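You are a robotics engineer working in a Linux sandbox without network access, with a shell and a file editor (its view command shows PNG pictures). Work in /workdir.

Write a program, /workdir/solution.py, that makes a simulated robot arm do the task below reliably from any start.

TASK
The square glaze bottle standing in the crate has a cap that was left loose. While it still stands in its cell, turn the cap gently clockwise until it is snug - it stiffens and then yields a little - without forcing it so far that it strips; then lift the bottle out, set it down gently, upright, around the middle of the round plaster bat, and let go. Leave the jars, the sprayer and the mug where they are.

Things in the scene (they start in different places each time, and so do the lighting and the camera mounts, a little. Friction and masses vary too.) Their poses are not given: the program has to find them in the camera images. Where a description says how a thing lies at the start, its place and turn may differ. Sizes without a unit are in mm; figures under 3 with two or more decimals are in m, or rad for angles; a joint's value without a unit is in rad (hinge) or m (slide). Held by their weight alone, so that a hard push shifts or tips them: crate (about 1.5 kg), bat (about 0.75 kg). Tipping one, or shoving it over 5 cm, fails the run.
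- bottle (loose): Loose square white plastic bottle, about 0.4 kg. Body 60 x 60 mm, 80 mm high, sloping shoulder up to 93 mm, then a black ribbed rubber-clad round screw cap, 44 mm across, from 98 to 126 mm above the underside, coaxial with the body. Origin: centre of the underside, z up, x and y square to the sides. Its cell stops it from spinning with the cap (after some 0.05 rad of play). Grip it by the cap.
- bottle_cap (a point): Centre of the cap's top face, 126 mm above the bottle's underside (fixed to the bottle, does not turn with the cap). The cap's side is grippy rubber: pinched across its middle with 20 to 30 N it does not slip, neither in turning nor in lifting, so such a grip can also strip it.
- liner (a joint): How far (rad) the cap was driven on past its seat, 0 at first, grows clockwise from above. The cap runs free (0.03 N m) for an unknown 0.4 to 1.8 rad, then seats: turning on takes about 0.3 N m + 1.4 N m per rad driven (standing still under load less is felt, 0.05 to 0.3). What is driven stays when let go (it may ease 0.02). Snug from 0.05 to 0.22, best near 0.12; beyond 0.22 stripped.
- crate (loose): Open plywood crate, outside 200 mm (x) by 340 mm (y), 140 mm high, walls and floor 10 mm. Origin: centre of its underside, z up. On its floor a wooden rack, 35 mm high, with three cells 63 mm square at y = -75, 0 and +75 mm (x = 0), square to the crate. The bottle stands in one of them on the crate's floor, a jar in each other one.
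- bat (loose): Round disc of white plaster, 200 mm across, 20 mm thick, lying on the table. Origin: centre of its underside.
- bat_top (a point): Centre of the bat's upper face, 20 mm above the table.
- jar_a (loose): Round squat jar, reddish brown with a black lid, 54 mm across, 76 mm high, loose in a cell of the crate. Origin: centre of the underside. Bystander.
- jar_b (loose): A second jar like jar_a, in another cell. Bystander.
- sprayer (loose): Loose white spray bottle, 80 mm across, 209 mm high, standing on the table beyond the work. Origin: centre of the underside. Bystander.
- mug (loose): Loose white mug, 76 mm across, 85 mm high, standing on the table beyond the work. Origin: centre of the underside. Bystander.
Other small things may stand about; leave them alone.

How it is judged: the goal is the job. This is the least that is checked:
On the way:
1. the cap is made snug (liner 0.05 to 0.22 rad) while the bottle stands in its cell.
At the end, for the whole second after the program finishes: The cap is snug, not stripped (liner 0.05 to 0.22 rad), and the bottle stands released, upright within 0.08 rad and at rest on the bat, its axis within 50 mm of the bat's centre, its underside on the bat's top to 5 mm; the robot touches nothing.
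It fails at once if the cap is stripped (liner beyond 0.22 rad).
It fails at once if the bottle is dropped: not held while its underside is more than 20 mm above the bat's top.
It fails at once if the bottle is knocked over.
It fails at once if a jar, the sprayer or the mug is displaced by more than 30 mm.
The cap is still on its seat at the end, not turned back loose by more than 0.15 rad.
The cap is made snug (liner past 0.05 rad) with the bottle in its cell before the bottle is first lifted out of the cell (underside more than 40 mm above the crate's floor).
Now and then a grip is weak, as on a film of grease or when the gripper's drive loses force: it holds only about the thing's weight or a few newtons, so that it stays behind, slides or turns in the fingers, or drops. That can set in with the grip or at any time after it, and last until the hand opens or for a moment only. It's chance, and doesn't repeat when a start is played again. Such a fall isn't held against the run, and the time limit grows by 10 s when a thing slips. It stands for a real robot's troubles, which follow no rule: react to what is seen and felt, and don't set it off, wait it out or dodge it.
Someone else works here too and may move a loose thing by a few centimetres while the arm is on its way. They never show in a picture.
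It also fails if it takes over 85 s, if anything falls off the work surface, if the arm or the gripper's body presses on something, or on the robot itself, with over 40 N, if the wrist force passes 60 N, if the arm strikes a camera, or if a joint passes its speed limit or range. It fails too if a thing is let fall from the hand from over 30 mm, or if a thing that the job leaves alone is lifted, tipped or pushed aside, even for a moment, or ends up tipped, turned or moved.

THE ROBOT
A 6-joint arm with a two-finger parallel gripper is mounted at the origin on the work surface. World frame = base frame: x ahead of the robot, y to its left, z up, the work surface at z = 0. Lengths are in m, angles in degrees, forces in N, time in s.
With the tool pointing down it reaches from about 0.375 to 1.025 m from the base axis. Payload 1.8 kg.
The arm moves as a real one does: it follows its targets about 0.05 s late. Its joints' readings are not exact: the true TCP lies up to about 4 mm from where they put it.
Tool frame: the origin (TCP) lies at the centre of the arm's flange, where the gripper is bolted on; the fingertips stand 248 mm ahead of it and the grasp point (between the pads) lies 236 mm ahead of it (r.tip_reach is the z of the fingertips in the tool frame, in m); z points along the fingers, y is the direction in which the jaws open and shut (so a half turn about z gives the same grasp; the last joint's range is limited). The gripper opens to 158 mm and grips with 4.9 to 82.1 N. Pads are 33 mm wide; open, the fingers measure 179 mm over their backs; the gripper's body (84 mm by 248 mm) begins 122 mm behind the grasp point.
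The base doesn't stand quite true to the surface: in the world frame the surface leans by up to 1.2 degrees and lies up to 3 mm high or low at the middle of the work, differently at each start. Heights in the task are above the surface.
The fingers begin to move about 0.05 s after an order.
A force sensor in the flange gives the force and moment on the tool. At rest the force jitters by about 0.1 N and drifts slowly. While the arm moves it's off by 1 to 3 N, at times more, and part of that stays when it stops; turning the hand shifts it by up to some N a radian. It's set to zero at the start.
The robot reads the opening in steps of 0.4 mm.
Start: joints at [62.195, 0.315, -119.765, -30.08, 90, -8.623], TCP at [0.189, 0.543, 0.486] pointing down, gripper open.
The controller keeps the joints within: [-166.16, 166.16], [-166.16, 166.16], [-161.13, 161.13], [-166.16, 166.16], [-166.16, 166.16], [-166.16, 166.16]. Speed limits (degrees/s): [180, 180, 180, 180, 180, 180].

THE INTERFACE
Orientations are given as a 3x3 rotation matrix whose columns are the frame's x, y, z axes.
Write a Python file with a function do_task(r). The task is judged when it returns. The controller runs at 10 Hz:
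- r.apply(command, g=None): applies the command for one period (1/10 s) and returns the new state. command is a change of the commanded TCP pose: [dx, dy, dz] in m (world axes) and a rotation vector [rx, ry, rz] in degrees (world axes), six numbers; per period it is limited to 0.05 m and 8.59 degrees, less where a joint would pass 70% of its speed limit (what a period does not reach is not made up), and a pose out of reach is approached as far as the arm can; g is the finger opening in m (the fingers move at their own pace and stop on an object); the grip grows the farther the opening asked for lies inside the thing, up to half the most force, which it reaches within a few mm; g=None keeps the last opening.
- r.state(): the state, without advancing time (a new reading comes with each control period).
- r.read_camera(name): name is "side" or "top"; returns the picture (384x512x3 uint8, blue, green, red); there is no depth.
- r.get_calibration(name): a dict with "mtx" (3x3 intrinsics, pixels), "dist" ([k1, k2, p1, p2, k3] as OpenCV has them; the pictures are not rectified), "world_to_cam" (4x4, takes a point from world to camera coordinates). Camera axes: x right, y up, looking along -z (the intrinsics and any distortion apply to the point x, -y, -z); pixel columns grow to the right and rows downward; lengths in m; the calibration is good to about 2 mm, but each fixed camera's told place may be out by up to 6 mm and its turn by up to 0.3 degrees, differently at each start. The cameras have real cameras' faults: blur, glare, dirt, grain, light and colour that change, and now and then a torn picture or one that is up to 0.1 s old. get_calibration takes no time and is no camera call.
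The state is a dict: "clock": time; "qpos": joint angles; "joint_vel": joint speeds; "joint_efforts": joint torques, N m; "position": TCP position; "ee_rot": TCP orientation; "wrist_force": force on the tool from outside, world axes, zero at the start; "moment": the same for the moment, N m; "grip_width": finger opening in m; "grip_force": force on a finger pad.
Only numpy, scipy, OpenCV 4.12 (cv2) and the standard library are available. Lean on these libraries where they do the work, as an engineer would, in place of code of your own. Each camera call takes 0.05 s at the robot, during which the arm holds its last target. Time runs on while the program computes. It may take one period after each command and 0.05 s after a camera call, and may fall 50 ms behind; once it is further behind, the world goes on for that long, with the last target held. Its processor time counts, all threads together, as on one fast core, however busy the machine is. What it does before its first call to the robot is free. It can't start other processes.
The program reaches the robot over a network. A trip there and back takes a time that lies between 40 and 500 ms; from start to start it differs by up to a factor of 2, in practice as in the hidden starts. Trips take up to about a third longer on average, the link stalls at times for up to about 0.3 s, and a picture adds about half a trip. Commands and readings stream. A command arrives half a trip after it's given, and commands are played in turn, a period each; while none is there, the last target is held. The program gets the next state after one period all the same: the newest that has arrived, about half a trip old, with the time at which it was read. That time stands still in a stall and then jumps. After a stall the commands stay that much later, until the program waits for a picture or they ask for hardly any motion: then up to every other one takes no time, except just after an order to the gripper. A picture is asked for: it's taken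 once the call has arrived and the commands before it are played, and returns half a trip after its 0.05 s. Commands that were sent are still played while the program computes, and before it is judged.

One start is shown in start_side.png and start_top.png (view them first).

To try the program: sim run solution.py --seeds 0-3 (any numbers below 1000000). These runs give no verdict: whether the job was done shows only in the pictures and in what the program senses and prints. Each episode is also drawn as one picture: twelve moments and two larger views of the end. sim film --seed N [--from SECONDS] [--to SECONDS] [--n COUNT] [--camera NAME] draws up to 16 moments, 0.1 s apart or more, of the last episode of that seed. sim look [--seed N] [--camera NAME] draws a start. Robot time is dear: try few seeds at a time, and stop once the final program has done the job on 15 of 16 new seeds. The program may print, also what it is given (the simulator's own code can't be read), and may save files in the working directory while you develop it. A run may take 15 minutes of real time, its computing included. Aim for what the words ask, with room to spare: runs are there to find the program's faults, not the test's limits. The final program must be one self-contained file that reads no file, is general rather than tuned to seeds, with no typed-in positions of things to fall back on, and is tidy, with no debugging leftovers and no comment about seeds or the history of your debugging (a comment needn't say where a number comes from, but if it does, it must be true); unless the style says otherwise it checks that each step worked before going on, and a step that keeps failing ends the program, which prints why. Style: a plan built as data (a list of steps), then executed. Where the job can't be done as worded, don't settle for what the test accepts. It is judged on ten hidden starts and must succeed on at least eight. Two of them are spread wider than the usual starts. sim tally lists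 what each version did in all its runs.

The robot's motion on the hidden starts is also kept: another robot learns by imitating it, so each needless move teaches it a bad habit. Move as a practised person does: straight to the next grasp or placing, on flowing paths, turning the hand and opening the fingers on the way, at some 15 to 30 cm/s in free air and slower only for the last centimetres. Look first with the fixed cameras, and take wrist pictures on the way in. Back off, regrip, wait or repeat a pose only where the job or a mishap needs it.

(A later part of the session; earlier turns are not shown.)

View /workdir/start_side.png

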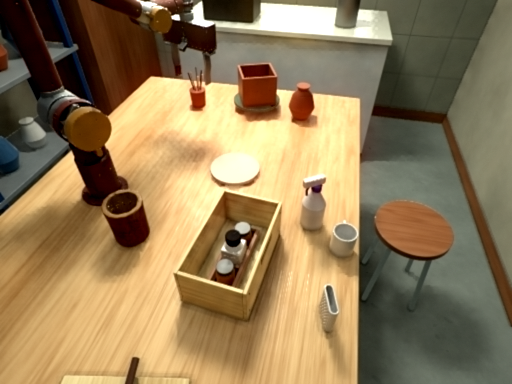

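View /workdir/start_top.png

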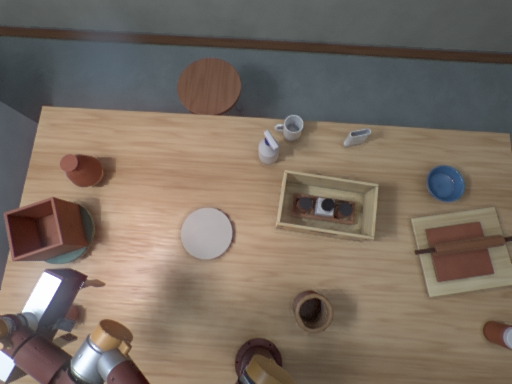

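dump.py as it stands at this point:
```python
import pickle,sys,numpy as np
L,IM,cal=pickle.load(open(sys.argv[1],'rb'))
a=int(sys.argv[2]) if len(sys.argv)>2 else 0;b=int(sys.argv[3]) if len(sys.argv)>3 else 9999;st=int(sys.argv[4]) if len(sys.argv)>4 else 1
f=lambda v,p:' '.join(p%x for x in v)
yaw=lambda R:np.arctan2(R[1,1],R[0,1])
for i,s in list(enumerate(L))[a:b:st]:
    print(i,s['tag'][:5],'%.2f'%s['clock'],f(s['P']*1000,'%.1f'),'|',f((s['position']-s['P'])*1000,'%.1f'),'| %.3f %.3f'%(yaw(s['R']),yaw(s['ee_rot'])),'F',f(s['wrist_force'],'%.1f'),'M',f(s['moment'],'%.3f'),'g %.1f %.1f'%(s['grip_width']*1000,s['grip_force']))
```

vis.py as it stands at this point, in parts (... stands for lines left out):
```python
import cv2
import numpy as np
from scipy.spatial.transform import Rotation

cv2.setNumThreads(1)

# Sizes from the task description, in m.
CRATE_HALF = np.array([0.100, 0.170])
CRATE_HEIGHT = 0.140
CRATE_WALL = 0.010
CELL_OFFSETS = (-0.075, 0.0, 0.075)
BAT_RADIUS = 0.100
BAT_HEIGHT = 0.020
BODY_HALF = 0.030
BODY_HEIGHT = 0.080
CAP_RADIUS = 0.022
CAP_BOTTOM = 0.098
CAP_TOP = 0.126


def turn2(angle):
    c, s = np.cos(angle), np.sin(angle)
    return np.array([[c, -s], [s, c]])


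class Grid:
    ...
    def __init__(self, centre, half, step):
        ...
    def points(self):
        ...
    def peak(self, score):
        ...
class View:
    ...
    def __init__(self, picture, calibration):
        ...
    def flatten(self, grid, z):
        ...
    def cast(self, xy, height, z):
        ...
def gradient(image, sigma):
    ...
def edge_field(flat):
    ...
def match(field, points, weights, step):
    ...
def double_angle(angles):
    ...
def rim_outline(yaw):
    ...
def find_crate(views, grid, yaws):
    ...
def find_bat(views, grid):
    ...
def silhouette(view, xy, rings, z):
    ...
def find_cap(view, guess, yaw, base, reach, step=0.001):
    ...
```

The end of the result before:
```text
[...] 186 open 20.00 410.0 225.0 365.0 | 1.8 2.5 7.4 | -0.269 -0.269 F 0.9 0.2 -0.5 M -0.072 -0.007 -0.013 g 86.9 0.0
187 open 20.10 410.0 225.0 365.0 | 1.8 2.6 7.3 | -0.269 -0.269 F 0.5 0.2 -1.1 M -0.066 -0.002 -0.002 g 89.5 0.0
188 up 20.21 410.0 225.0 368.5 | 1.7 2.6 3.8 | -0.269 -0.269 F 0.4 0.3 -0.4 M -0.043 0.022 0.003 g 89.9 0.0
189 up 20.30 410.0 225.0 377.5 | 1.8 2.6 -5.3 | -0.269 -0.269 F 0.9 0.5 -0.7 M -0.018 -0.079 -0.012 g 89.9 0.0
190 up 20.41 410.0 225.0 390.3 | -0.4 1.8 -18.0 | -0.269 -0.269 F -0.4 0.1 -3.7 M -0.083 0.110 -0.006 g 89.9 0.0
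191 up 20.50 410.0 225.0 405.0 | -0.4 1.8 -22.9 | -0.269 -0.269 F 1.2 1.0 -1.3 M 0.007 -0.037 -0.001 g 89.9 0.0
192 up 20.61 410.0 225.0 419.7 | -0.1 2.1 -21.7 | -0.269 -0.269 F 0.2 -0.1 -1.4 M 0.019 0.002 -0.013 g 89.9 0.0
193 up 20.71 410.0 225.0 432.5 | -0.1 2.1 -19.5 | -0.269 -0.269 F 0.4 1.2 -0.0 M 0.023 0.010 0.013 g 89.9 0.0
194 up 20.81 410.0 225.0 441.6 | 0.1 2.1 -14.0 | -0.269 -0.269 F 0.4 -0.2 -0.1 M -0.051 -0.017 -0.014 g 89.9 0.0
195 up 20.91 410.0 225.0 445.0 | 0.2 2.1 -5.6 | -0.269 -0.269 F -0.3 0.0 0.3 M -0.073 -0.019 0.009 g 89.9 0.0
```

```bash
cd /workdir; python3 dump.py logs/e_0.519.pkl 55 140;python3 dump.py logs/e_0.519.pkl 185 215; python3 dump.py logs/e_0.519.pkl 0 45 5
python3 - <<'E'
import pickle,cv2,numpy as np
rows=[]
for f in('0.519','0.572'):
    L,IM,cal=pickle.load(open(f'logs/e_{f}.pkl','rb'))
    rows.append(np.hstack([cv2.resize(IM[i][2][60:300,150:370],None,fx=1.5,fy=1.5,interpolation=cv2.INTER_CUBIC) for i in (2,3,4,6,7)]))
cv2.imwrite('a.png',np.vstack(rows))
E
```

View /workdir/a.png

```text
55 hov 6.38 518.8 67.2 360.6 | -0.1 0.3 1.3 | 0.260 0.260 F -6.3 -0.7 -1.1 M -0.038 0.266 0.000 g 94.9 0.0
56 hov 6.48 518.8 67.2 360.6 | 0.3 0.3 1.1 | 0.260 0.260 F -6.0 -0.1 0.2 M -0.002 0.180 0.013 g 94.9 0.0
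57 hov 6.59 518.8 67.2 360.6 | 0.3 0.3 1.1 | 0.260 0.260 F -6.1 -0.2 -0.2 M -0.025 0.198 0.014 g 94.9 0.0
58 close 6.88 518.8 67.2 360.6 | 0.3 0.2 1.2 | 0.260 0.260 F -6.2 0.3 -0.1 M -0.000 0.194 -0.005 g 94.9 0.0
59 close 6.97 518.8 67.2 360.6 | 0.2 0.2 1.1 | 0.260 0.260 F -6.6 0.2 -0.1 M -0.011 0.258 0.002 g 85.0 0.0
60 close 7.07 518.8 67.2 360.6 | 0.3 0.2 1.2 | 0.260 0.260 F -6.6 -0.1 0.0 M -0.022 0.217 -0.006 g 70.5 0.0
61 close 7.17 518.8 67.2 360.6 | 0.2 0.2 1.1 | 0.260 0.260 F -6.7 0.3 -0.3 M -0.008 0.242 -0.010 g 65.2 0.0
62 close 7.28 518.8 67.2 360.6 | 0.3 0.2 1.2 | 0.260 0.260 F -5.8 0.1 -0.4 M -0.019 0.198 0.005 g 62.1 0.0
63 close 7.38 518.8 67.2 360.6 | 0.2 0.2 1.1 | 0.260 0.260 F -5.7 -0.2 -0.5 M -0.024 0.223 0.009 g 59.4 0.0
64 close 7.47 518.8 67.2 360.6 | 0.3 0.2 1.2 | 0.260 0.260 F -5.8 -0.8 -0.4 M -0.037 0.195 0.005 g 56.8 0.0
65 close 7.57 518.8 67.2 360.6 | 0.2 0.2 1.1 | 0.260 0.260 F -5.6 -0.3 -0.2 M -0.032 0.201 -0.005 g 53.7 0.0
66 close 7.68 518.8 67.2 360.6 | 0.2 0.2 1.1 | 0.260 0.260 F -5.7 -0.2 -0.3 M -0.022 0.185 -0.003 g 50.3 0.0
67 close 7.78 518.8 67.2 360.6 | 0.2 0.2 1.1 | 0.260 0.260 F -5.4 0.1 -0.5 M -0.007 0.180 -0.005 g 47.6 0.0
68 close 7.88 518.8 67.2 360.6 | 0.3 0.2 1.2 | 0.260 0.260 F -4.5 0.3 -0.7 M 0.002 -0.090 -0.001 g 44.6 0.6
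69 close 7.98 518.8 67.2 360.6 | 0.3 0.2 1.2 | 0.260 0.260 F -4.4 -0.1 -1.8 M 0.031 -0.085 0.000 g 43.1 41.0
70 close 8.08 518.8 67.2 360.6 | 0.3 0.2 1.2 | 0.260 0.260 F -4.1 0.2 -1.2 M 0.039 -0.117 0.001 g 43.1 41.0
71 close 8.18 518.8 67.2 360.6 | 0.3 0.2 1.2 | 0.260 0.260 F -4.2 0.3 -1.0 M 0.034 -0.107 -0.005 g 43.1 41.0
72 hold 8.28 518.8 67.2 360.6 | 0.3 0.2 1.2 | 0.260 0.260 F -4.2 0.2 -1.2 M 0.045 -0.107 0.002 g 43.1 41.0
73 hold 8.37 518.8 67.2 360.6 | 0.3 0.2 1.2 | 0.260 0.260 F -4.4 -0.0 -1.1 M 0.033 -0.105 0.007 g 43.1 41.0
74 hold 8.48 518.8 67.2 360.6 | 0.3 0.2 1.2 | 0.260 0.260 F -4.4 0.1 -0.8 M 0.030 -0.100 -0.003 g 43.1 41.0
75 hold 8.57 518.8 67.2 360.6 | 0.3 0.2 1.2 | 0.260 0.260 F -4.5 -0.1 -0.9 M 0.035 -0.108 -0.004 g 43.1 41.0
76 turn 8.67 518.8 67.2 360.6 | 0.3 0.2 1.2 | 0.230 0.260 F -4.6 -0.2 -0.9 M 0.029 -0.103 -0.001 g 43.1 41.0
77 turn 8.78 518.8 67.2 360.6 | 0.3 0.2 1.2 | 0.200 0.245 F -4.3 -0.6 -0.3 M -0.066 0.131 0.036 g 43.1 41.0
78 turn 8.86 518.8 67.2 360.6 | 0.3 0.2 1.2 | 0.170 0.220 F -5.1 -0.4 -0.6 M -0.066 0.090 0.033 g 43.1 41.0
79 turn 8.97 518.8 67.2 360.6 | 0.3 0.2 1.2 | 0.140 0.185 F -4.7 -1.6 -0.0 M -0.089 0.071 0.043 g 43.1 41.0
80 turn 9.07 518.8 67.2 360.6 | 0.3 0.2 1.2 | 0.110 0.154 F -4.9 -1.0 -0.2 M -0.086 0.065 0.046 g 43.1 41.0
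81 turn 9.18 518.8 67.2 360.6 | 0.3 0.2 1.2 | 0.080 0.124 F -4.1 0.0 0.1 M -0.040 0.047 0.042 g 43.1 41.0
82 turn 9.28 518.8 67.2 360.6 | 0.3 0.2 1.2 | 0.050 0.094 F -4.0 0.3 0.8 M -0.033 0.058 0.037 g 43.1 41.0
83 turn 9.37 518.8 67.2 360.6 | 0.3 0.2 1.2 | 0.020 0.067 F -2.8 0.3 -0.8 M -0.029 0.004 0.027 g 43.1 41.0
84 turn 9.45 518.9 67.2 360.6 | 0.2 0.2 1.2 | -0.010 0.042 F -3.6 -0.0 -0.3 M -0.059 0.029 0.040 g 43.1 41.0
85 turn 9.57 518.9 67.2 360.6 | 0.2 0.2 1.2 | -0.040 0.004 F -3.3 0.1 -0.2 M -0.044 0.034 0.048 g 43.1 41.0
86 turn 9.67 519.0 67.2 360.6 | 0.1 0.2 1.2 | -0.070 -0.024 F -3.3 -1.0 0.4 M -0.072 0.022 0.049 g 43.1 41.0
87 turn 9.78 519.0 67.1 360.6 | 0.1 0.2 1.2 | -0.100 -0.059 F -2.6 -0.5 -0.3 M -0.056 0.005 0.055 g 43.1 41.0
88 turn 9.88 519.1 67.1 360.6 | 0.0 0.2 1.2 | -0.130 -0.086 F -2.3 0.1 0.2 M -0.043 -0.008 0.054 g 43.1 41.0
89 turn 9.97 519.2 67.1 360.6 | -0.1 0.2 1.2 | -0.160 -0.114 F -2.9 -0.6 -0.3 M -0.064 -0.001 0.051 g 43.1 41.0
90 turn 10.08 519.3 67.1 360.6 | -0.1 0.3 1.2 | -0.190 -0.149 F -1.4 1.2 -0.0 M -0.013 -0.012 0.027 g 43.1 41.0
91 turn 10.17 519.4 67.1 360.6 | -0.3 0.2 1.3 | -0.220 -0.174 F -1.2 0.7 -0.1 M -0.042 -0.040 0.028 g 43.1 41.0
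92 turn 10.28 519.6 67.1 360.6 | -0.4 0.2 1.3 | -0.250 -0.206 F -1.0 -1.0 0.1 M -0.081 -0.032 0.036 g 43.1 41.0
93 turn 10.38 519.7 67.1 360.6 | -0.6 0.3 1.3 | -0.280 -0.236 F -0.8 0.2 0.3 M -0.045 -0.015 0.038 g 43.1 41.0
94 turn 10.47 519.9 67.1 360.6 | -0.8 0.3 1.3 | -0.310 -0.266 F -0.1 0.5 0.2 M -0.031 -0.038 0.025 g 43.1 41.0
95 turn 10.57 520.1 67.1 360.6 | -1.0 0.2 1.3 | -0.340 -0.296 F -0.5 -0.2 0.7 M -0.065 -0.014 0.039 g 43.1 41.0
96 turn 10.68 520.3 67.1 360.6 | -1.1 0.2 1.3 | -0.370 -0.326 F 0.1 -0.4 0.8 M -0.074 -0.013 0.033 g 43.1 41.0
97 turn 10.78 520.5 67.1 360.6 | -1.4 0.3 1.3 | -0.400 -0.356 F -0.4 -0.3 0.8 M -0.077 0.000 0.032 g 43.1 41.0
98 turn 10.88 520.7 67.1 360.6 | -1.4 0.3 1.3 | -0.430 -0.389 F -0.2 -0.0 -0.4 M -0.049 0.152 0.024 g 43.1 41.0
99 turn 10.97 520.9 67.0 360.6 | -1.4 0.3 1.3 | -0.460 -0.416 F 0.3 -0.6 -2.4 M -0.032 0.203 0.026 g 43.1 41.0
100 turn 11.08 521.1 67.0 360.6 | -1.3 0.4 1.3 | -0.490 -0.449 F -0.6 -0.8 -2.7 M -0.013 0.408 0.035 g 43.1 41.0
101 turn 11.18 521.3 67.0 360.6 | -1.2 0.4 1.3 | -0.520 -0.476 F -2.1 -0.5 -0.9 M -0.010 0.767 0.027 g 43.1 41.0
102 turn 11.28 521.4 67.0 360.6 | -0.9 0.4 1.3 | -0.550 -0.508 F -2.4 -0.7 0.5 M -0.013 0.992 0.021 g 43.1 41.0
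103 turn 11.37 521.5 66.9 360.6 | -0.7 0.4 1.3 | -0.580 -0.533 F -2.2 -0.8 0.9 M -0.014 0.956 0.023 g 43.1 41.0
104 turn 11.47 521.6 66.9 360.6 | -0.5 0.4 1.3 | -0.610 -0.563 F -1.7 -0.8 -0.1 M -0.004 0.961 0.024 g 43.1 41.0
105 turn 11.57 521.7 66.9 360.6 | -0.4 0.5 1.3 | -0.640 -0.596 F -1.1 -0.7 1.4 M 0.003 1.040 0.012 g 43.1 41.0
106 turn 11.68 521.9 66.9 360.6 | -0.4 0.5 1.3 | -0.670 -0.628 F -2.1 -1.3 3.4 M -0.011 1.399 0.016 g 43.1 41.0
107 turn 11.78 522.0 66.8 360.6 | -0.5 0.8 1.3 | -0.700 -0.655 F -4.5 -0.3 5.9 M 0.262 2.158 0.136 g 43.1 41.0
108 turn 11.88 522.0 66.8 360.6 | -0.5 0.8 1.3 | -0.730 -0.686 F -5.3 -0.8 6.6 M 0.350 2.458 0.313 g 43.1 41.0
109 turn 11.97 522.0 66.8 360.6 | -0.5 0.8 1.3 | -0.738 -0.713 F -5.0 -1.1 6.2 M 0.321 2.422 0.346 g 43.1 41.0
110 turn 12.07 522.0 66.8 360.6 | -0.5 0.8 1.3 | -0.746 -0.730 F -4.4 -1.2 6.0 M 0.296 2.348 0.362 g 43.1 41.0
111 turn 12.18 522.0 66.8 360.6 | -0.5 0.8 1.3 | -0.754 -0.739 F -4.7 -0.9 5.7 M 0.307 2.310 0.369 g 43.1 41.0
112 turn 12.28 522.0 66.8 360.6 | -0.5 0.8 1.3 | -0.762 -0.748 F -4.9 -0.5 6.0 M 0.313 2.289 0.383 g 43.1 41.0
113 hold 12.36 522.0 66.8 360.6 | -0.5 0.8 1.3 | -0.762 -0.754 F -4.6 -0.3 6.1 M 0.321 2.271 0.386 g 43.1 41.0
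114 hold 12.48 522.0 66.8 360.6 | -0.4 0.8 1.3 | -0.762 -0.759 F -4.4 -0.5 6.2 M 0.309 2.245 0.390 g 43.1 41.0
115 hold 12.58 522.0 66.8 360.6 | -0.4 0.8 1.3 | -0.762 -0.759 F -4.4 -0.5 6.0 M 0.301 2.235 0.393 g 43.1 41.0
116 hold 12.67 522.0 66.8 360.6 | -0.4 0.8 1.3 | -0.762 -0.759 F -4.8 -0.7 6.0 M 0.310 2.243 0.402 g 43.1 41.0
117 hold 12.78 522.0 66.8 360.6 | -0.4 0.8 1.3 | -0.762 -0.759 F -4.5 -0.5 6.2 M 0.309 2.241 0.382 g 43.1 41.0
118 hold 12.86 522.0 66.8 360.6 | -0.4 0.8 1.3 | -0.762 -0.759 F -4.5 -0.5 5.8 M 0.304 2.238 0.395 g 43.1 41.0
119 hold 12.97 522.0 66.8 360.6 | -0.4 0.8 1.3 | -0.762 -0.759 F -4.4 -0.4 5.9 M 0.305 2.238 0.380 g 43.1 41.0
120 hold 13.07 522.0 66.8 360.6 | -0.4 0.8 1.3 | -0.762 -0.759 F -4.2 -0.4 6.0 M 0.313 2.235 0.393 g 43.1 41.0
121 lift 13.38 522.0 66.8 362.7 | -0.4 0.8 -0.9 | -0.762 -0.759 F -4.2 -0.5 5.9 M 0.305 2.240 0.396 g 43.1 41.0
122 lift 13.47 522.0 66.8 368.8 | 0.1 0.7 -7.0 | -0.762 -0.760 F -3.0 -0.6 5.2 M 0.273 1.643 0.333 g 43.1 41.0
123 lift 13.57 522.0 66.8 378.3 | -0.2 0.4 -14.9 | -0.762 -0.763 F 4.1 -1.9 -8.3 M 0.020 -0.531 0.013 g 43.1 41.0
124 lift 13.66 522.0 66.8 390.4 | -0.0 0.5 -19.1 | -0.762 -0.763 F 3.0 -1.2 -5.6 M 0.070 -0.050 -0.017 g 43.1 41.0
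125 lift 13.78 522.0 66.8 404.7 | -0.1 0.5 -18.0 | -0.762 -0.763 F 1.8 -1.1 -4.9 M 0.099 0.283 -0.003 g 43.1 41.0
126 lift 13.88 522.0 66.8 420.4 | -0.1 0.5 -23.8 | -0.762 -0.763 F 2.9 0.5 -7.4 M 0.201 -0.130 -0.035 g 43.1 41.0
127 lift 13.97 522.0 66.8 437.1 | -0.1 0.6 -24.6 | -0.762 -0.763 F 2.5 -0.8 -2.7 M 0.100 -0.180 -0.024 g 43.1 41.0
128 lift 14.07 522.0 66.8 454.1 | 0.2 0.3 -24.2 | -0.762 -0.763 F 4.2 -1.8 -3.9 M -0.186 -0.192 -0.016 g 43.1 41.0
129 lift 14.18 522.0 66.8 470.7 | 0.1 0.6 -24.2 | -0.762 -0.763 F 4.0 -0.3 -4.7 M 0.217 -0.224 -0.023 g 43.1 41.0
130 lift 14.28 522.0 66.8 486.5 | -0.2 0.4 -23.7 | -0.762 -0.763 F 3.6 -1.9 -4.8 M -0.118 -0.125 -0.023 g 43.1 41.0
131 lift 14.37 522.0 66.8 500.8 | -0.1 0.6 -23.6 | -0.762 -0.763 F 3.0 -1.0 -3.9 M -0.024 -0.132 -0.023 g 43.1 41.0
132 lift 14.47 522.0 66.8 512.9 | -0.2 0.5 -19.3 | -0.762 -0.763 F 3.6 -1.4 -4.1 M -0.106 -0.134 -0.019 g 43.1 41.0
133 lift 14.57 522.0 66.8 522.3 | -0.2 0.5 -15.5 | -0.762 -0.763 F 3.8 -1.8 -3.8 M -0.132 -0.159 -0.025 g 43.1 41.0
134 lift 14.67 522.0 66.8 528.4 | -0.2 0.6 -11.4 | -0.762 -0.763 F 3.5 -0.7 -3.5 M -0.032 -0.144 -0.018 g 43.1 41.0
135 lift 14.77 522.0 66.8 530.6 | -0.1 0.5 -5.0 | -0.762 -0.763 F 3.9 -1.0 -3.1 M -0.127 -0.148 -0.018 g 43.1 41.0
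136 hold 14.88 522.0 66.8 530.6 | 0.1 0.6 0.6 | -0.762 -0.763 F 3.8 -1.8 -3.9 M -0.061 -0.205 -0.024 g 43.1 41.0
137 hold 14.97 522.0 66.8 530.6 | 0.1 0.5 1.0 | -0.762 -0.763 F 3.5 -1.7 -4.1 M -0.128 -0.149 -0.024 g 43.1 41.0
138 hold 15.07 522.0 66.8 530.6 | -0.0 0.5 0.5 | -0.762 -0.763 F 3.1 -1.5 -4.6 M -0.062 -0.082 -0.019 g 43.1 41.0
139 carry 15.17 522.3 64.7 530.6 | -0.2 2.6 0.9 | -0.762 -0.763 F 2.8 -1.4 -3.9 M -0.064 -0.160 -0.019 g 43.1 41.0
185 seat 20.21 565.0 -220.0 376.2 | 0.2 0.3 2.8 | -0.762 -0.762 F 3.3 -1.0 -4.3 M -0.051 -0.122 -0.024 g 43.1 41.0
186 seat 20.30 565.0 -220.0 375.0 | 0.2 0.3 2.9 | -0.762 -0.762 F 3.4 -1.3 -4.0 M -0.048 -0.128 -0.020 g 43.1 41.0
187 seat 20.40 565.0 -220.0 373.8 | 0.2 0.3 2.9 | -0.762 -0.762 F 3.4 -1.8 -4.0 M -0.067 -0.133 -0.018 g 43.1 41.0
188 seat 20.49 565.0 -220.0 372.6 | 0.2 0.3 3.0 | -0.762 -0.762 F 3.9 -1.6 -4.8 M -0.072 -0.158 -0.032 g 43.1 41.0
189 seat 20.60 565.0 -220.0 371.4 | 0.2 0.3 2.9 | -0.762 -0.762 F 4.3 -1.3 -4.2 M -0.049 -0.136 -0.028 g 43.1 41.0
190 seat 20.71 565.0 -220.0 370.2 | 0.2 0.3 2.8 | -0.762 -0.762 F 4.0 -0.8 -4.9 M -0.043 -0.147 -0.024 g 43.1 41.0
191 seat 20.80 565.0 -220.0 369.0 | 0.2 0.3 3.0 | -0.762 -0.762 F 3.3 -1.3 -4.0 M -0.051 -0.097 -0.020 g 43.1 41.0
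192 seat 20.90 565.0 -220.0 367.8 | 0.2 0.3 3.1 | -0.762 -0.762 F 3.2 -1.4 -4.6 M -0.058 -0.121 -0.013 g 43.1 41.0
193 seat 21.01 565.0 -220.0 366.6 | 0.2 0.3 2.9 | -0.762 -0.762 F 3.1 -0.9 -4.3 M -0.035 -0.127 -0.030 g 43.1 41.0
194 seat 21.08 565.0 -220.0 365.4 | 0.3 0.2 3.6 | -0.762 -0.762 F 3.0 -1.6 -2.4 M 0.073 0.120 -0.006 g 43.1 41.0
195 seat 21.19 565.0 -220.0 364.2 | 0.6 0.1 4.5 | -0.762 -0.762 F 1.5 -0.6 3.7 M 0.383 0.708 -0.001 g 43.1 41.0
196 hold 21.30 565.0 -220.0 364.2 | 0.9 -0.0 4.4 | -0.762 -0.762 F -0.7 1.4 8.6 M 0.676 1.174 -0.031 g 43.1 41.0
197 hold 21.39 565.0 -220.0 364.2 | 1.1 -0.1 4.3 | -0.762 -0.762 F -0.2 0.6 10.2 M 0.659 1.143 -0.031 g 43.1 41.0
198 hold 21.50 565.0 -220.0 364.2 | 1.1 -0.1 4.4 | -0.762 -0.762 F 0.0 0.8 9.4 M 0.625 1.066 -0.030 g 43.1 41.0
199 hold 21.59 565.0 -220.0 364.2 | 1.1 -0.1 4.4 | -0.762 -0.762 F 0.1 0.5 9.3 M 0.634 1.092 -0.036 g 43.1 41.0
200 open 21.70 565.0 -220.0 364.2 | 1.1 -0.1 4.4 | -0.762 -0.762 F -0.1 0.7 9.3 M 0.650 1.095 -0.034 g 43.1 41.0
201 open 21.80 565.0 -220.0 364.2 | 0.9 -0.1 3.4 | -0.762 -0.762 F 4.2 -0.9 0.1 M -0.050 -0.174 -0.030 g 49.5 0.0
202 open 21.90 565.0 -220.0 364.2 | 0.5 0.2 2.1 | -0.762 -0.762 F 3.4 -1.5 0.2 M -0.071 -0.125 -0.021 g 75.4 0.0
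203 open 22.00 565.0 -220.0 364.2 | 0.5 0.1 2.2 | -0.762 -0.762 F 2.9 -1.5 0.6 M -0.083 -0.107 -0.018 g 88.4 0.0
204 open 22.10 565.0 -220.0 364.2 | 0.5 0.2 2.0 | -0.762 -0.762 F 3.1 -1.3 0.6 M -0.051 -0.110 -0.013 g 89.9 0.0
205 up 22.15 565.0 -220.0 367.6 | 0.5 0.1 -1.3 | -0.762 -0.762 F 3.0 -1.3 0.0 M -0.079 -0.117 -0.022 g 89.9 0.0
206 up 22.15 565.0 -220.0 376.7 | 0.5 0.1 -10.4 | -0.762 -0.762 F 3.0 -1.3 0.0 M -0.079 -0.117 -0.022 g 89.9 0.0
207 up 22.39 565.0 -220.0 389.5 | -0.2 0.6 -23.9 | -0.762 -0.762 F 2.6 -0.6 -0.4 M -0.018 -0.038 -0.029 g 89.9 0.0
208 up 22.50 565.0 -220.0 404.2 | -1.9 0.9 -36.5 | -0.762 -0.763 F 1.3 -2.0 -3.0 M -0.152 0.134 -0.025 g 89.9 0.0
209 up 22.60 565.0 -220.0 418.9 | -1.2 1.2 -37.0 | -0.762 -0.762 F 2.2 -0.5 -0.0 M -0.034 -0.112 -0.021 g 89.9 0.0
210 up 22.70 565.0 -220.0 431.7 | -0.6 0.8 -33.5 | -0.762 -0.762 F 4.2 -1.0 -0.3 M -0.072 -0.191 -0.030 g 89.9 0.0
211 up 22.79 565.0 -220.0 440.7 | -0.9 0.8 -29.1 | -0.762 -0.762 F 3.8 -1.0 -0.8 M -0.081 -0.138 -0.036 g 89.9 0.0
212 up 22.89 565.0 -220.0 444.2 | -0.7 1.1 -18.1 | -0.762 -0.762 F 4.8 -0.0 0.4 M -0.030 -0.190 -0.027 g 89.9 0.0
0 app 0.53 190.1 541.9 485.0 | -1.3 0.9 0.1 | -0.334 -0.335 F -0.4 -0.3 0.0 M -0.026 0.012 0.002 g 157.7 0.0
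5 app 1.02 231.6 513.9 482.8 | -15.8 11.6 2.8 | -0.299 -0.311 F 0.8 1.0 -0.6 M 0.006 0.036 -0.001 g 95.2 0.0
10 app 1.53 310.3 454.7 478.2 | -23.9 19.8 3.7 | -0.225 -0.248 F -2.6 1.1 -0.5 M 0.005 0.080 0.012 g 94.9 0.0
15 app 2.03 396.2 375.4 472.0 | -23.0 24.1 4.3 | -0.125 -0.155 F -1.3 1.1 -0.1 M 0.018 0.076 0.002 g 94.9 0.0
20 app 2.53 465.7 287.3 465.1 | -17.5 24.9 8.0 | -0.015 -0.047 F -5.3 0.4 0.4 M 0.000 0.130 0.006 g 94.9 0.0
25 app 3.03 506.9 201.4 458.4 | -9.1 23.2 7.9 | 0.092 0.063 F -3.0 -0.1 0.7 M -0.010 0.114 -0.001 g 94.9 0.0
30 app 3.53 521.4 128.8 452.8 | -1.4 18.5 4.2 | 0.183 0.159 F -4.4 0.6 -1.5 M -0.014 0.152 -0.001 g 94.9 0.0
35 app 4.04 520.7 80.8 449.0 | 1.4 9.7 3.2 | 0.243 0.230 F -5.6 -0.0 0.2 M -0.045 0.192 0.005 g 94.9 0.0
40 hov 4.54 519.0 67.5 448.0 | 0.3 0.5 1.4 | 0.260 0.259 F -5.9 -0.5 0.4 M -0.041 0.202 0.011 g 94.9 0.0
```

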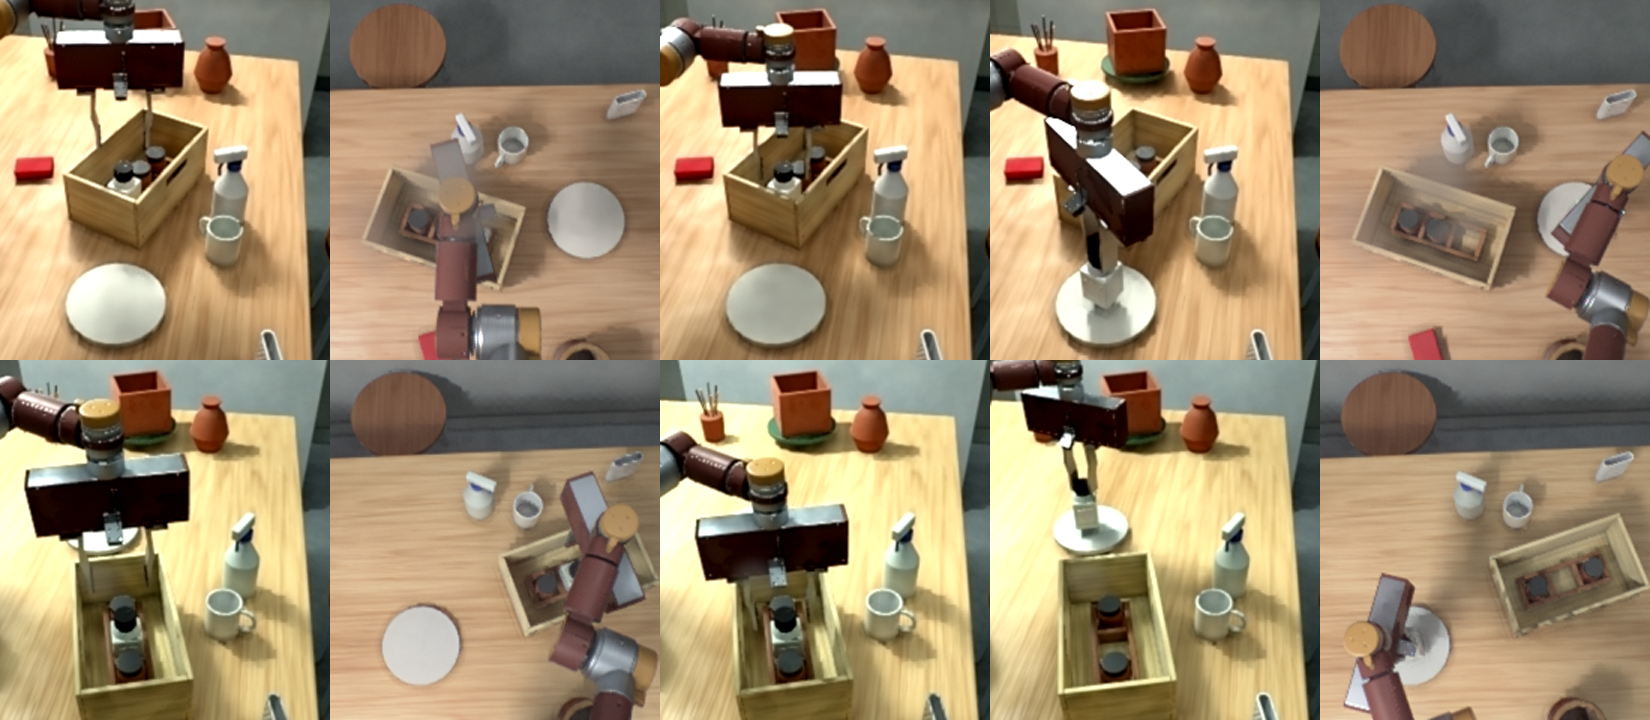

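```bash
cd /workdir; cat > ctl.py <<'E'


# ---------------------------------------------------------------- arm

class StepFailed(Exception):
    """A step's check did not pass."""


def yaw_of(rotation):
    """Direction of the jaws' travel in the world's xy plane."""
    return np.arctan2(rotation[1, 1], rotation[0, 1])


def rounded(corners):
    """Dense points along a polyline given as (point, radius), each inner corner rounded off."""
    points = [corners[0][0]]
    t = np.linspace(0, 1, 16)[:, None]
    for (before, _), (corner, radius), (after, _) in zip(corners, corners[1:], corners[2:]):
        enter, leave = (corner + (end - corner) * min(share, radius / max(np.linalg.norm(end - corner), 1e-9))
                        for end, share in ((points[-1], 1.0), (after, 1.0 if after is corners[-1][0] else 0.5)))
        points.extend((1 - t) ** 2 * enter + 2 * t * (1 - t) * corner + t ** 2 * leave)
    return np.array(points + [corners[-1][0]])


def arch(start, goal, height):
    """A path up to the given height, across (clear of the arm's base) and down to the goal."""
    up, over = np.r_[start[:2], max(height, start[2])], np.r_[goal[:2], max(height, goal[2])]
    across = over - up
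    length = max(np.linalg.norm(across[:2]), 1e-9)
    along = -up[:2] @ across[:2] / length
    corners = [(start, 0), (up, CORNER), (over, CORNER), (goal, 0)]
    if 0.1 < along < length - 0.1:
        nearest = up + across * along / length
        if np.linalg.norm(nearest[:2]) < INNER_REACH:
            nearest[:2] *= (INNER_REACH + 0.025) / np.linalg.norm(nearest[:2])
            corners.insert(2, (nearest, 0.2))
    return rounded(corners)


class Arm:
    """Moves the fingertips' midpoint with the tool pointing down, and reads the load on the hand."""

    def __init__(self, robot):
        self.robot = robot
        self.state = robot.state()
        self.target = self.tip
        self.target_yaw = self.start_yaw = self.yaw
        self.zero = np.zeros(4)
        self.zero_yaw = self.yaw
        self.offset_sum, self.offset_weight = 0j, 0.02

    @property
    def tip(self):
        return self.state["position"] - [0, 0, self.robot.tip_reach]

    @property
    def yaw(self):
        """The jaws' direction; counted on clockwise past a half turn."""
        return (yaw_of(self.state["ee_rot"]) + 1.5 * np.pi) % (2 * np.pi) - 1.5 * np.pi

    @property
    def width(self):
        return self.state["grip_width"]

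    def step(self, tip=None, yaw=None, opening=None):
        tip = self.target if tip is None else np.array(tip)
        yaw = self.target_yaw if yaw is None else yaw
        self.state = self.robot.apply([*(tip - self.target), 0, 0, np.degrees(yaw - self.target_yaw)], opening)
        self.target, self.target_yaw = tip, yaw

    def follow(self, path, yaw=None, opening=None, speed=SPEED, turn_within=1.0, watch=None):
        """Glide along a path, turning over its first share turn_within; watch is called every period."""
        run = np.r_[0, np.cumsum(np.linalg.norm(np.diff(path, axis=0), axis=1))]
        first_yaw = self.target_yaw
        turn = 0 if yaw is None else yaw - first_yaw
        speed = min(speed, np.sqrt(run[-1] * ACCELERATION) + 1e-6)
        ramp = max(speed / ACCELERATION, PERIOD)
        count = int(np.ceil(max(run[-1] / speed + ramp, 1.5 * abs(turn) / TURN_SPEED) / PERIOD))
        times = (np.arange(count) + 0.5) * PERIOD
        pace = np.minimum(np.minimum(times, times[::-1]), ramp)
        for share in np.cumsum(pace) / pace.sum():
            tip = [np.interp(share * run[-1], run, path[:, i]) for i in range(3)]
            self.step(tip, first_yaw + turn * min(1, share / turn_within), opening)
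            if watch:
                watch()

    def move(self, tip, **how):
        self.follow(np.array([self.target, tip]), **how)

    def look(self, name):
        view = View(self.robot.read_camera(name), self.robot.get_calibration(name))
        self.state = self.robot.state()
        return view

    def open_to(self, opening):
        for _ in range(10):
            self.step(opening=opening)
            if self.width > CAP_WIDTH + 0.015:
                return
        raise StepFailed("the fingers do not open")

    def raw_load(self):
        return np.r_[self.state["moment"], self.state["wrist_force"][2]]

    def swing(self, yaw):
        return np.exp(1j * (yaw - self.start_yaw)) - 1

    def tare(self, readings):
        """Zero the load. The sensor has an offset that turns with the hand; each zeroing helps to fit it."""
        self.zero, self.zero_yaw = np.mean(readings, axis=0), self.yaw
        self.offset_sum += complex(*self.zero[:2]) * np.conj(self.swing(self.yaw))
        self.offset_weight += abs(self.swing(self.yaw)) ** 2

    @property
    def force(self):
        """Force on the hand. Its level part comes from the tilting moment, which is the steadier reading."""
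        load = self.raw_load() - self.zero
        turned = self.swing(self.yaw) - self.swing(self.zero_yaw)
        tilt = complex(*load[:2]) - turned * self.offset_sum / self.offset_weight
        return np.array([-tilt.imag / LEVER, tilt.real / LEVER, load[3]])

    @property
    def torque(self):
        """Torque that resists a clockwise turn."""
        return self.state["moment"][2] - self.zero[2]

    def give_way(self):
        """A target shifted a little with the force on the hand."""
        force = self.force
        excess = force - np.clip(force, -FORCE_BAND, FORCE_BAND)
        return self.target + np.clip(GIVE * excess, -0.001, 0.001)


class Seat:
    """Estimates how far the cap has been driven past its seat, from both the angle and the torque."""

    def __init__(self):
        self.by_angle = 0.0
        self.peak = 0.0

    @property
    def met(self):
        return self.peak > DRIVING_TORQUE

    @property
    def by_torque(self):
        return max(0.0, (self.peak - SEAT_TORQUE) / LINER_STIFFNESS)

    @property
    def driven(self):
        return (self.by_angle + self.by_torque) / 2

    def update(self, turned, torque, last_torque):
        """Take in one reading: the hand's turn since the last one and the torque at both."""
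        if torque > DRIVING_TORQUE:
            self.peak = max(self.peak, torque)
            driven = self.by_angle + turned - (torque - last_torque) / GRIP_STIFFNESS
            if turned > 2 * FREE_RATE * PERIOD and last_torque < DRIVING_TORQUE:
                driven = max(self.by_angle, self.by_torque)  # readings were missed, so the angle says little
            self.by_angle = max(0.0, driven)

    def turn_left(self, torque):
        """How far the hand may turn without passing the goal, were the cap to bear from now on."""
        final_torque = SEAT_TORQUE + LINER_STIFFNESS * LINER_GOAL
        return LINER_GOAL - self.driven + max(0.0, final_torque - torque) / GRIP_STIFFNESS


# ---------------------------------------------------------------- the job

def agreed(measure, tolerance, what, known=None):
    """Measure until two results agree, which sorts out torn pictures. An earlier result may count as one."""
    results = [] if known is None else [known]
    for _ in range(5):
        result = measure()
        if result is not None:
            if any(np.linalg.norm(result - other) < tolerance for other in results):
                return result
            results.append(result)
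    raise StepFailed(f"the {what} is not seen clearly")


class Job:
    """What is known about the scene, and the steps that the plan is made of."""

    def __init__(self, robot):
        self.arm = Arm(robot)
        self.seat = Seat()
        self.snug = False
        self.bat = None         # xy of the bat's centre
        self.cap = None         # xyz of the cap's top
        self.cap_in_side = None  # xy at which the side camera alone puts the cap
        self.body_yaw = None
        self.base = CRATE_WALL  # height of what the bottle stands on
        self.side_eye = None
        self.hang = None        # from the bottle's underside up to the fingertips

    def survey(self):
        """Find the crate, the cell with the bottle, and the bat."""
        views = [self.arm.look(name) for name in CAMERAS]
        score, centre, yaw = find_crate(views, Grid(*WORK_AREA, 0.007), np.radians(np.arange(-90, 90, 5)))
        if score < MIN_CRATE_SCORE:
            raise StepFailed("the crate is not seen")
        score, self.bat = find_bat(views, Grid(*WORK_AREA, 0.005))
        if score < MIN_BAT_SCORE:
            raise StepFailed("the bat is not seen")
        cells = [centre + turn2(yaw) @ [0, offset] for offset in CELL_OFFSETS]
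        self.body_yaw = yaw
        self.fix_cap(views, max(cells, key=lambda cell: sum(
            find_cap(view, cell, yaw, self.base, 0.025, 0.002)[0] for view in views)))

    def spot_cap(self, view, guess, reach):
        score, xy = find_cap(view, guess, self.body_yaw, self.base, reach)
        return xy if score > MIN_CAP_SCORE else None

    def fix_cap(self, views, guess):
        """Place the cap in space from both cameras."""
        spots = [agreed(lambda: self.spot_cap(self.arm.look(name), guess, 0.035), 0.004, "cap",
                        self.spot_cap(view, guess, 0.035)) for name, view in zip(CAMERAS, views)]
        if np.linalg.norm(spots[0] - spots[1]) > 0.03:
            raise StepFailed("the cameras disagree about the cap")
        self.cap = triangulate([view.eye for view in views], spots, self.base + CAP_TOP)
        self.cap_in_side, self.side_eye = spots[1], views[1].eye

    def hover(self):
        return self.cap + [0, 0, HOVER]

    def reach(self):
        """Go above the cap with the jaws across the side camera's line of sight."""
        arm = self.arm
        sight = self.cap[:2] - self.side_eye[:2]
        bearing = np.arctan2(self.cap[1], self.cap[0])
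        yaw = min(np.arctan2(sight[1], sight[0]) - np.pi / 2, bearing + MAX_WIND_BACK)
        near = np.linalg.norm(arm.target[:2] - self.cap[:2]) < 0.06
        arm.follow(arch(arm.target, self.hover(), self.hover()[2] if near else CLEAR_HEIGHT), yaw, OPENING)

    def sight_cap(self):
        """Look again from close by, in case the crate was moved meanwhile."""
        arm = self.arm
        spot = agreed(lambda: self.spot_cap(arm.look("side"), self.cap_in_side, 0.07), 0.004, "cap",
                      self.cap_in_side)
        if np.linalg.norm(spot - self.cap_in_side) > 0.003:
            self.cap[:2] += spot - self.cap_in_side
            self.cap_in_side = spot
        arm.target = arm.tip
        if np.linalg.norm(arm.tip[:2] - self.cap[:2]) > 0.1:
            raise StepFailed("the hand is not above the cap")

    def descend(self):
        """Lower the open fingers around the cap."""
        arm = self.arm
        free = arm.state["wrist_force"][2]

        def watch():
            if arm.state["wrist_force"][2] - free > BUMP_FORCE:
                arm.step(arm.tip + [0, 0, 0.005])
                raise StepFailed("the fingers met something on the way down")

        corner = np.r_[self.cap[:2], self.cap[2] + 0.6 * HOVER]
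        path = rounded([(arm.target, 0), (corner, 0.02), (self.cap - [0, 0, GRIP_DEPTH], 0)])
        arm.follow(path, speed=0.13, watch=watch)

    def grip(self):
        """Close on the cap, centring the hand on it as soon as one finger touches."""
        arm = self.arm
        jaw = np.array([np.cos(arm.target_yaw), np.sin(arm.target_yaw), 0])
        opening, shift, touched = CAP_WIDTH + 0.030, 0.0, False
        unloaded, last_width = [arm.raw_load()], arm.width
        for _ in range(25):
            if arm.state["grip_force"] > FIRM_FORCE or arm.width < EMPTY_WIDTH:
                break
            if not touched and arm.state["grip_force"] > 0.1:
                touched = True
                arm.tare(unloaded[-4:])
                push = arm.force @ jaw
                if abs(push) > 0.2:
                    gap = min(arm.width + 0.002, last_width) - CAP_WIDTH
                    shift = np.sign(push) * max(0.0, gap / 2)
            elif not touched:
                unloaded.append(arm.raw_load())
            part = np.clip(shift, -0.004, 0.004)
            shift -= part
            last_width = arm.width
            opening = max(opening - 0.004, GRIP_OPENING)
            arm.step((arm.give_way() if touched else arm.target) + part * jaw, opening=opening)
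        if not touched:
            arm.tare(unloaded[-4:])
        arm.step(opening=GRIP_OPENING)
        if abs(arm.width - CAP_WIDTH) > 0.004 or arm.state["grip_force"] < FIRM_FORCE:
            raise StepFailed("no firm grip on the cap")
        self.hang = CAP_TOP - GRIP_DEPTH

    def tighten(self):
        """Turn clockwise until the cap has yielded by LINER_GOAL past its seat."""
        if self.snug:
            return
        arm, seat = self.arm, self.seat
        drift, idle, rate = 0.0, 0.0, 0.0
        torque, yaw = arm.torque, arm.yaw
        for _ in range(200):
            if seat.driven > LINER_GOAL - 0.008 or torque > MAX_TORQUE:
                self.snug = True
                print(f"cap snug: about {seat.driven:.3f} rad past its seat, at {seat.peak:.2f} N m")
                return
            if idle > (0.3 if seat.met else MAX_FREE_TURN) or arm.state["grip_force"] < FIRM_FORCE:
                raise StepFailed("the cap slips in the fingers")
            rate = min(rate + FREE_RATE / 2, FREE_RATE if torque < 0.15 else SEAT_RATE)
            # The target never leads the newest reading by more than is safe, however late readings come.
            limit = min(yaw - seat.turn_left(torque), arm.target_yaw)
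            arm.step(arm.give_way(), max(arm.target_yaw - rate * PERIOD, limit))
            turned, yaw = yaw - arm.yaw, arm.yaw
            last_torque, torque = torque, arm.torque - drift
            seat.update(turned, torque, last_torque)
            idle = 0.0 if torque > DRIVING_TORQUE else idle + turned
            if torque < 0.12 and not seat.met:
                drift += np.clip(0.3 * (torque - FREE_TORQUE), -0.15 * abs(turned), 0.15 * abs(turned))
        raise StepFailed("the cap does not turn")

    def check_held(self):
        if self.arm.width < EMPTY_WIDTH:
            raise StepFailed("the bottle slipped out of the fingers")

    def carry(self):
        """Lift the bottle, letting the twist out of the grip, and bring it to just above the bat."""
        arm = self.arm
        self.hang = arm.target[2] - (self.cap[2] - CAP_TOP)
        unwind = np.clip(arm.torque - 0.1, 0, 0.4) / GRIP_STIFFNESS
        goal = np.r_[self.bat, BAT_HEIGHT + self.hang + SET_DOWN_GAP]
        arm.follow(arch(arm.target, goal, CLEAR_HEIGHT + self.hang), arm.target_yaw + unwind,
                   turn_within=0.005, watch=self.check_held)

    def spot_bat(self):
        score, xy = find_bat([self.arm.look("side")], Grid(self.bat, 0.2, 0.004))
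        return xy if score > MIN_BAT_SCORE else None

    def set_down(self):
        """See that the bat is still there, then lower the bottle until the bat bears it."""
        arm = self.arm
        self.bat = agreed(self.spot_bat, 0.018, "bat", self.bat)
        if np.linalg.norm(self.bat - arm.target[:2]) > 0.018:
            arm.move(np.r_[self.bat, arm.target[2]], watch=self.check_held)
        level = BAT_HEIGHT + self.hang
        hanging = [arm.force[2]]
        while arm.target[2] > level - 0.025:
            speed = np.clip(4 * (arm.target[2] - level - 0.010), TOUCH_SPEED, 0.05)
            arm.step(arm.target - [0, 0, speed * PERIOD])
            self.check_held()
            if arm.force[2] > np.median(hanging) + 3.0:
                arm.step(np.r_[arm.target[:2], arm.tip[2] - 0.001])
                return
            hanging.append(arm.force[2])
        raise StepFailed("the bat is not felt under the bottle")

    def let_go(self):
        """Open and rise clear of the bottle."""
        arm = self.arm
        self.base = BAT_HEIGHT
        self.cap = np.r_[arm.tip[:2], BAT_HEIGHT + CAP_TOP]
        arm.open_to(OPENING)
        arm.move(self.cap + [0, 0, 0.08], speed=0.2)

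    def confirm(self):
        """See the bottle stand on the bat."""
        spot = agreed(lambda: self.spot_cap(self.arm.look("side"), self.cap[:2], 0.05), 0.02, "bottle",
                      self.cap[:2])
        off = np.linalg.norm(spot - self.bat)
        if off > 0.04:
            raise StepFailed("the bottle is off the middle of the bat")
        print(f"the bottle stands {1000 * off:.0f} mm from the middle of the bat")

    def loosen_grip(self):
        self.arm.open_to(CAP_WIDTH + 0.03)

    def back_off(self):
        arm = self.arm
        arm.open_to(OPENING)
        arm.move(np.r_[arm.target[:2], max(arm.target[2], self.hover()[2])])


Step = namedtuple("Step", "name action remedy resume_at")

# When a step fails, its remedy (if any) is run and the plan goes on from the step named last.
PLAN = [
    Step("survey", Job.survey, None, "survey"),
    Step("reach", Job.reach, None, "reach"),
    Step("sight cap", Job.sight_cap, None, "reach"),
    Step("descend", Job.descend, Job.back_off, "reach"),
    Step("grip", Job.grip, Job.back_off, "reach"),
    Step("tighten", Job.tighten, Job.loosen_grip, "grip"),
    Step("carry", Job.carry, Job.back_off, "reach"),
    Step("set down", Job.set_down, Job.back_off, "reach"),
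    Step("let go", Job.let_go, None, "let go"),
    Step("confirm", Job.confirm, None, "confirm"),
]


def do_task(r):
    job = Job(r)
    names = [step.name for step in PLAN]
    failures = Counter()
    index = 0
    while index < len(PLAN):
        step = PLAN[index]
        try:
            step.action(job)
            index += 1
        except StepFailed as failure:
            failures[step.name] += 1
            print(f"{step.name}: {failure}")
            if failures[step.name] >= MAX_TRIES:
                print(f"giving up: '{step.name}' failed {MAX_TRIES} times")
                return
            if step.remedy:
                step.remedy(job)
            index = names.index(step.resume_at)
E
cat > consts.txt <<'E'
CAP_WIDTH = 2 * CAP_RADIUS
SPRAYER_HEIGHT = 0.209

# The cap's thread, in N m and rad.
FREE_TORQUE = 0.03
SEAT_TORQUE = 0.31
LINER_STIFFNESS = 1.4
LINER_GOAL = 0.125
GRIP_STIFFNESS = 5.5        # twist in the fingers and the cell, which springs back
DRIVING_TORQUE = 0.26       # below this the liner is taken not to yield
MAX_TORQUE = 0.55
MAX_FREE_TURN = 2.05
FREE_RATE = 0.4             # rad/s
SEAT_RATE = 0.15

# Seeing.
CAMERAS = ("top", "side")
WORK_AREA = ((0.58, 0.0), (0.42, 0.68))  # centre and half size of what is searched: the reach ahead of the arm
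MIN_CRATE_SCORE = 0.3
MIN_BAT_SCORE = 0.3
MIN_CAP_SCORE = 0.2

# Moving, in m, rad and s.
PERIOD = 0.1
SPEED = 0.29
ACCELERATION = 0.6
TURN_SPEED = 1.2
TOUCH_SPEED = 0.014
CORNER = 0.06
INNER_REACH = 0.40
MAX_WIND_BACK = np.radians(55)  # jaws ahead of the arm's bearing by more would near the last joint's stop
CLEAR_HEIGHT = SPRAYER_HEIGHT + 0.025
HOVER = 0.06                # fingertips above the cap for the last look
GRIP_DEPTH = 0.023          # fingertips below the cap's top
SET_DOWN_GAP = 0.03

# Gripping and feeling, in m and N.
OPENING = 0.09
GRIP_OPENING = 0.030
EMPTY_WIDTH = 0.038
FIRM_FORCE = 18.0
BUMP_FORCE = 8.0
LEVER = 0.3                 # from the flange to about where side forces act
FORCE_BAND = np.array([0.6, 0.6, 3.0])
GIVE = 0.00012              # m per period and N beyond the band

MAX_TRIES = 4
E
python3 - <<'E'
v=open('vis.py').read()
v=v.replace("import cv2\n",'"""Snug the glaze bottle\'s cap while it stands in the crate, then set the bottle on the plaster bat."""\nfrom collections import Counter, namedtuple\n\nimport cv2\n',1).replace("from scipy.spatial.transform import Rotation\n","")
v=v.replace("CAP_TOP = 0.126\n","CAP_TOP = 0.126\n"+open('consts.txt').read()+"\n\n# ---------------------------------------------------------------- vision\n",1).replace("vision\n\n\n","vision\n\n")
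v+='''

def triangulate(eyes, spots, z):
    """The point nearest to the rays from the eyes through the spots on the plane z, and to that plane."""
    normal, target = np.diag([0.0, 0.0, 1.5]), np.array([0.0, 0.0, 1.5 * z])
    for eye, spot in zip(eyes, spots):
        ray = np.r_[spot, z] - eye
        across = np.eye(3) - np.outer(ray, ray) / (ray @ ray)
        normal, target = normal + across, target + across @ eye
    return np.linalg.solve(normal, target)
'''
open('solution.py','w').write(v+open('ctl.py').read())
E
cat > harness.py <<'E'

import pickle,traceback,sys
_do=do_task
class _P:
    def __init__(s,r): s.r=r;s.L=[];s.IM=[];s.tip_reach=r.tip_reach;s.job=None
    def _who(s):
        f=sys._getframe();n=''
        while f:
            o=f.f_locals.get('self')
            if isinstance(o,Job): s.job=o;n=f.f_code.co_name
            f=f.f_back
        return n
    def apply(s,c,g=None):
        st=s.r.apply(c,g);t=s._who();a=s.job.arm
        y=a.target_yaw+np.radians(c[5]);R=np.eye(3);R[:2,1]=np.cos(y),np.sin(y)
        s.L.append(dict(st,P=a.target+c[:3]+[0,0,s.tip_reach],R=R,g=g,tag=t,seat=(s.job.seat.by_angle,s.job.seat.by_torque),cap=np.array(s.job.cap),bat=np.array(s.job.bat)));return st
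    def state(s): return s.r.state()
    def get_calibration(s,n): return s.r.get_calibration(n)
    def read_camera(s,n):
        im=s.r.read_camera(n);s.IM.append((n,len(s.L),im));return im
def do_task(r):
    p=_P(r)
    try:_do(p)
    finally:
        n='/workdir/logs/r_%d_%d.pkl'%tuple(np.abs(p.L[0]['cap'][:2]*1000))
        pickle.dump((p.L,p.IM,{n:r.get_calibration(n) for n in CAMERAS}),open(n,'wb'))
        L=p.L;T=[s for s in L if s['tag']=='tighten'];G=[s for s in L if s['tag']=='grip'];D=[s for s in L if s['tag']=='set_down']
        print(n,'capmove',((G[0]['cap']-L[0]['cap'])*1000).round(),'batmove',((L[-1]['bat']-L[0]['bat'])*1000).round(),'gripshift',((G[-1]['P']-G[0]['P'])*1000).round(1))
        if T: print('seat',np.round([p.job.seat.by_angle,p.job.seat.by_torque],3),'turnshift',((T[-1]['P']-T[0]['P'])*1000).round(1),'n',len(T),'maxM %.2f'%max(np.hypot(*(s['moment']-G[0]['moment'])[:2]) for s in T),'nimg',len(p.IM),'setdown',len(D))
E
cat > dev.sh <<'E'
cat solution.py harness.py > dev.py; sim run dev.py --seeds $1 | grep -v drawn
E
bash dev.sh 0-3
```

```text
seed 0: ran (16.65 s, 0.11 s of it while the program computed)
  peaks (forces smoothed over 0.04 s; joint_speed as a share of its limit): {'wrist_N': 6.75, 'joint_speed': 0.28}
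  printed:
    cap snug: about 0.123 rad past its seat, at 0.50 N m
    the bottle stands 3 mm from the middle of the bat
    /workdir/logs/r_518_66.pkl capmove [0. 0. 0.] batmove [0. 0.] gripshift [0.7 0.2 0. ]
    seat [0.114 0.132] turnshift [0.  0.7 0. ] n 33 maxM 0.89 nimg 8 setdown 18
seed 1: ran (16.34 s, 0.1 s of it while the program computed)
  peaks (forces smoothed over 0.04 s; joint_speed as a share of its limit): {'wrist_N': 8.51, 'joint_speed': 0.29}
  printed:
    cap snug: about 0.119 rad past its seat, at 0.51 N m
    the bottle stands 7 mm from the middle of the bat
    /workdir/logs/r_571_172.pkl capmove [0. 0. 0.] batmove [ 4. -4.] gripshift [2.7 0.8 0. ]
    seat [0.093 0.145] turnshift [ 3.2  0.6 -0.4] n 22 maxM 1.35 nimg 7 setdown 17
seed 2: ran (19.52 s, 0.1 s of it while the program computed)
  peaks (forces smoothed over 0.04 s; joint_speed as a share of its limit): {'wrist_N': 14.97, 'joint_speed': 0.25}; upsets: ['bat was moved 19 mm at 13.7 s']
  printed:
    cap snug: about 0.118 rad past its seat, at 0.49 N m
    the bottle stands 6 mm from the middle of the bat
    /workdir/logs/r_614_293.pkl capmove [0. 0. 0.] batmove [20. -8.] gripshift [-5.1 -0.7  0.6]
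    seat [0.107 0.129] turnshift [-0.   1.1 -4.9] n 51 maxM 1.21 nimg 8 setdown 23
seed 3: ran (17.02 s, 0.11 s of it while the program computed)
  peaks (forces smoothed over 0.04 s; joint_speed as a share of its limit): {'wrist_N': 10.01, 'joint_speed': 0.32}; upsets: ['bat was moved 25 mm at 12.0 s']
  printed:
    cap snug: about 0.124 rad past its seat, at 0.49 N m
    the bottle stands 31 mm from the middle of the bat
    /workdir/logs/r_418_177.pkl capmove [0. 0. 0.] batmove [-12.  12.] gripshift [0. 0. 0.]
    seat [0.117 0.131] turnshift [-3.4  0.8 -1. ] n 31 maxM 2.07 nimg 7 setdown 13
4 run
```

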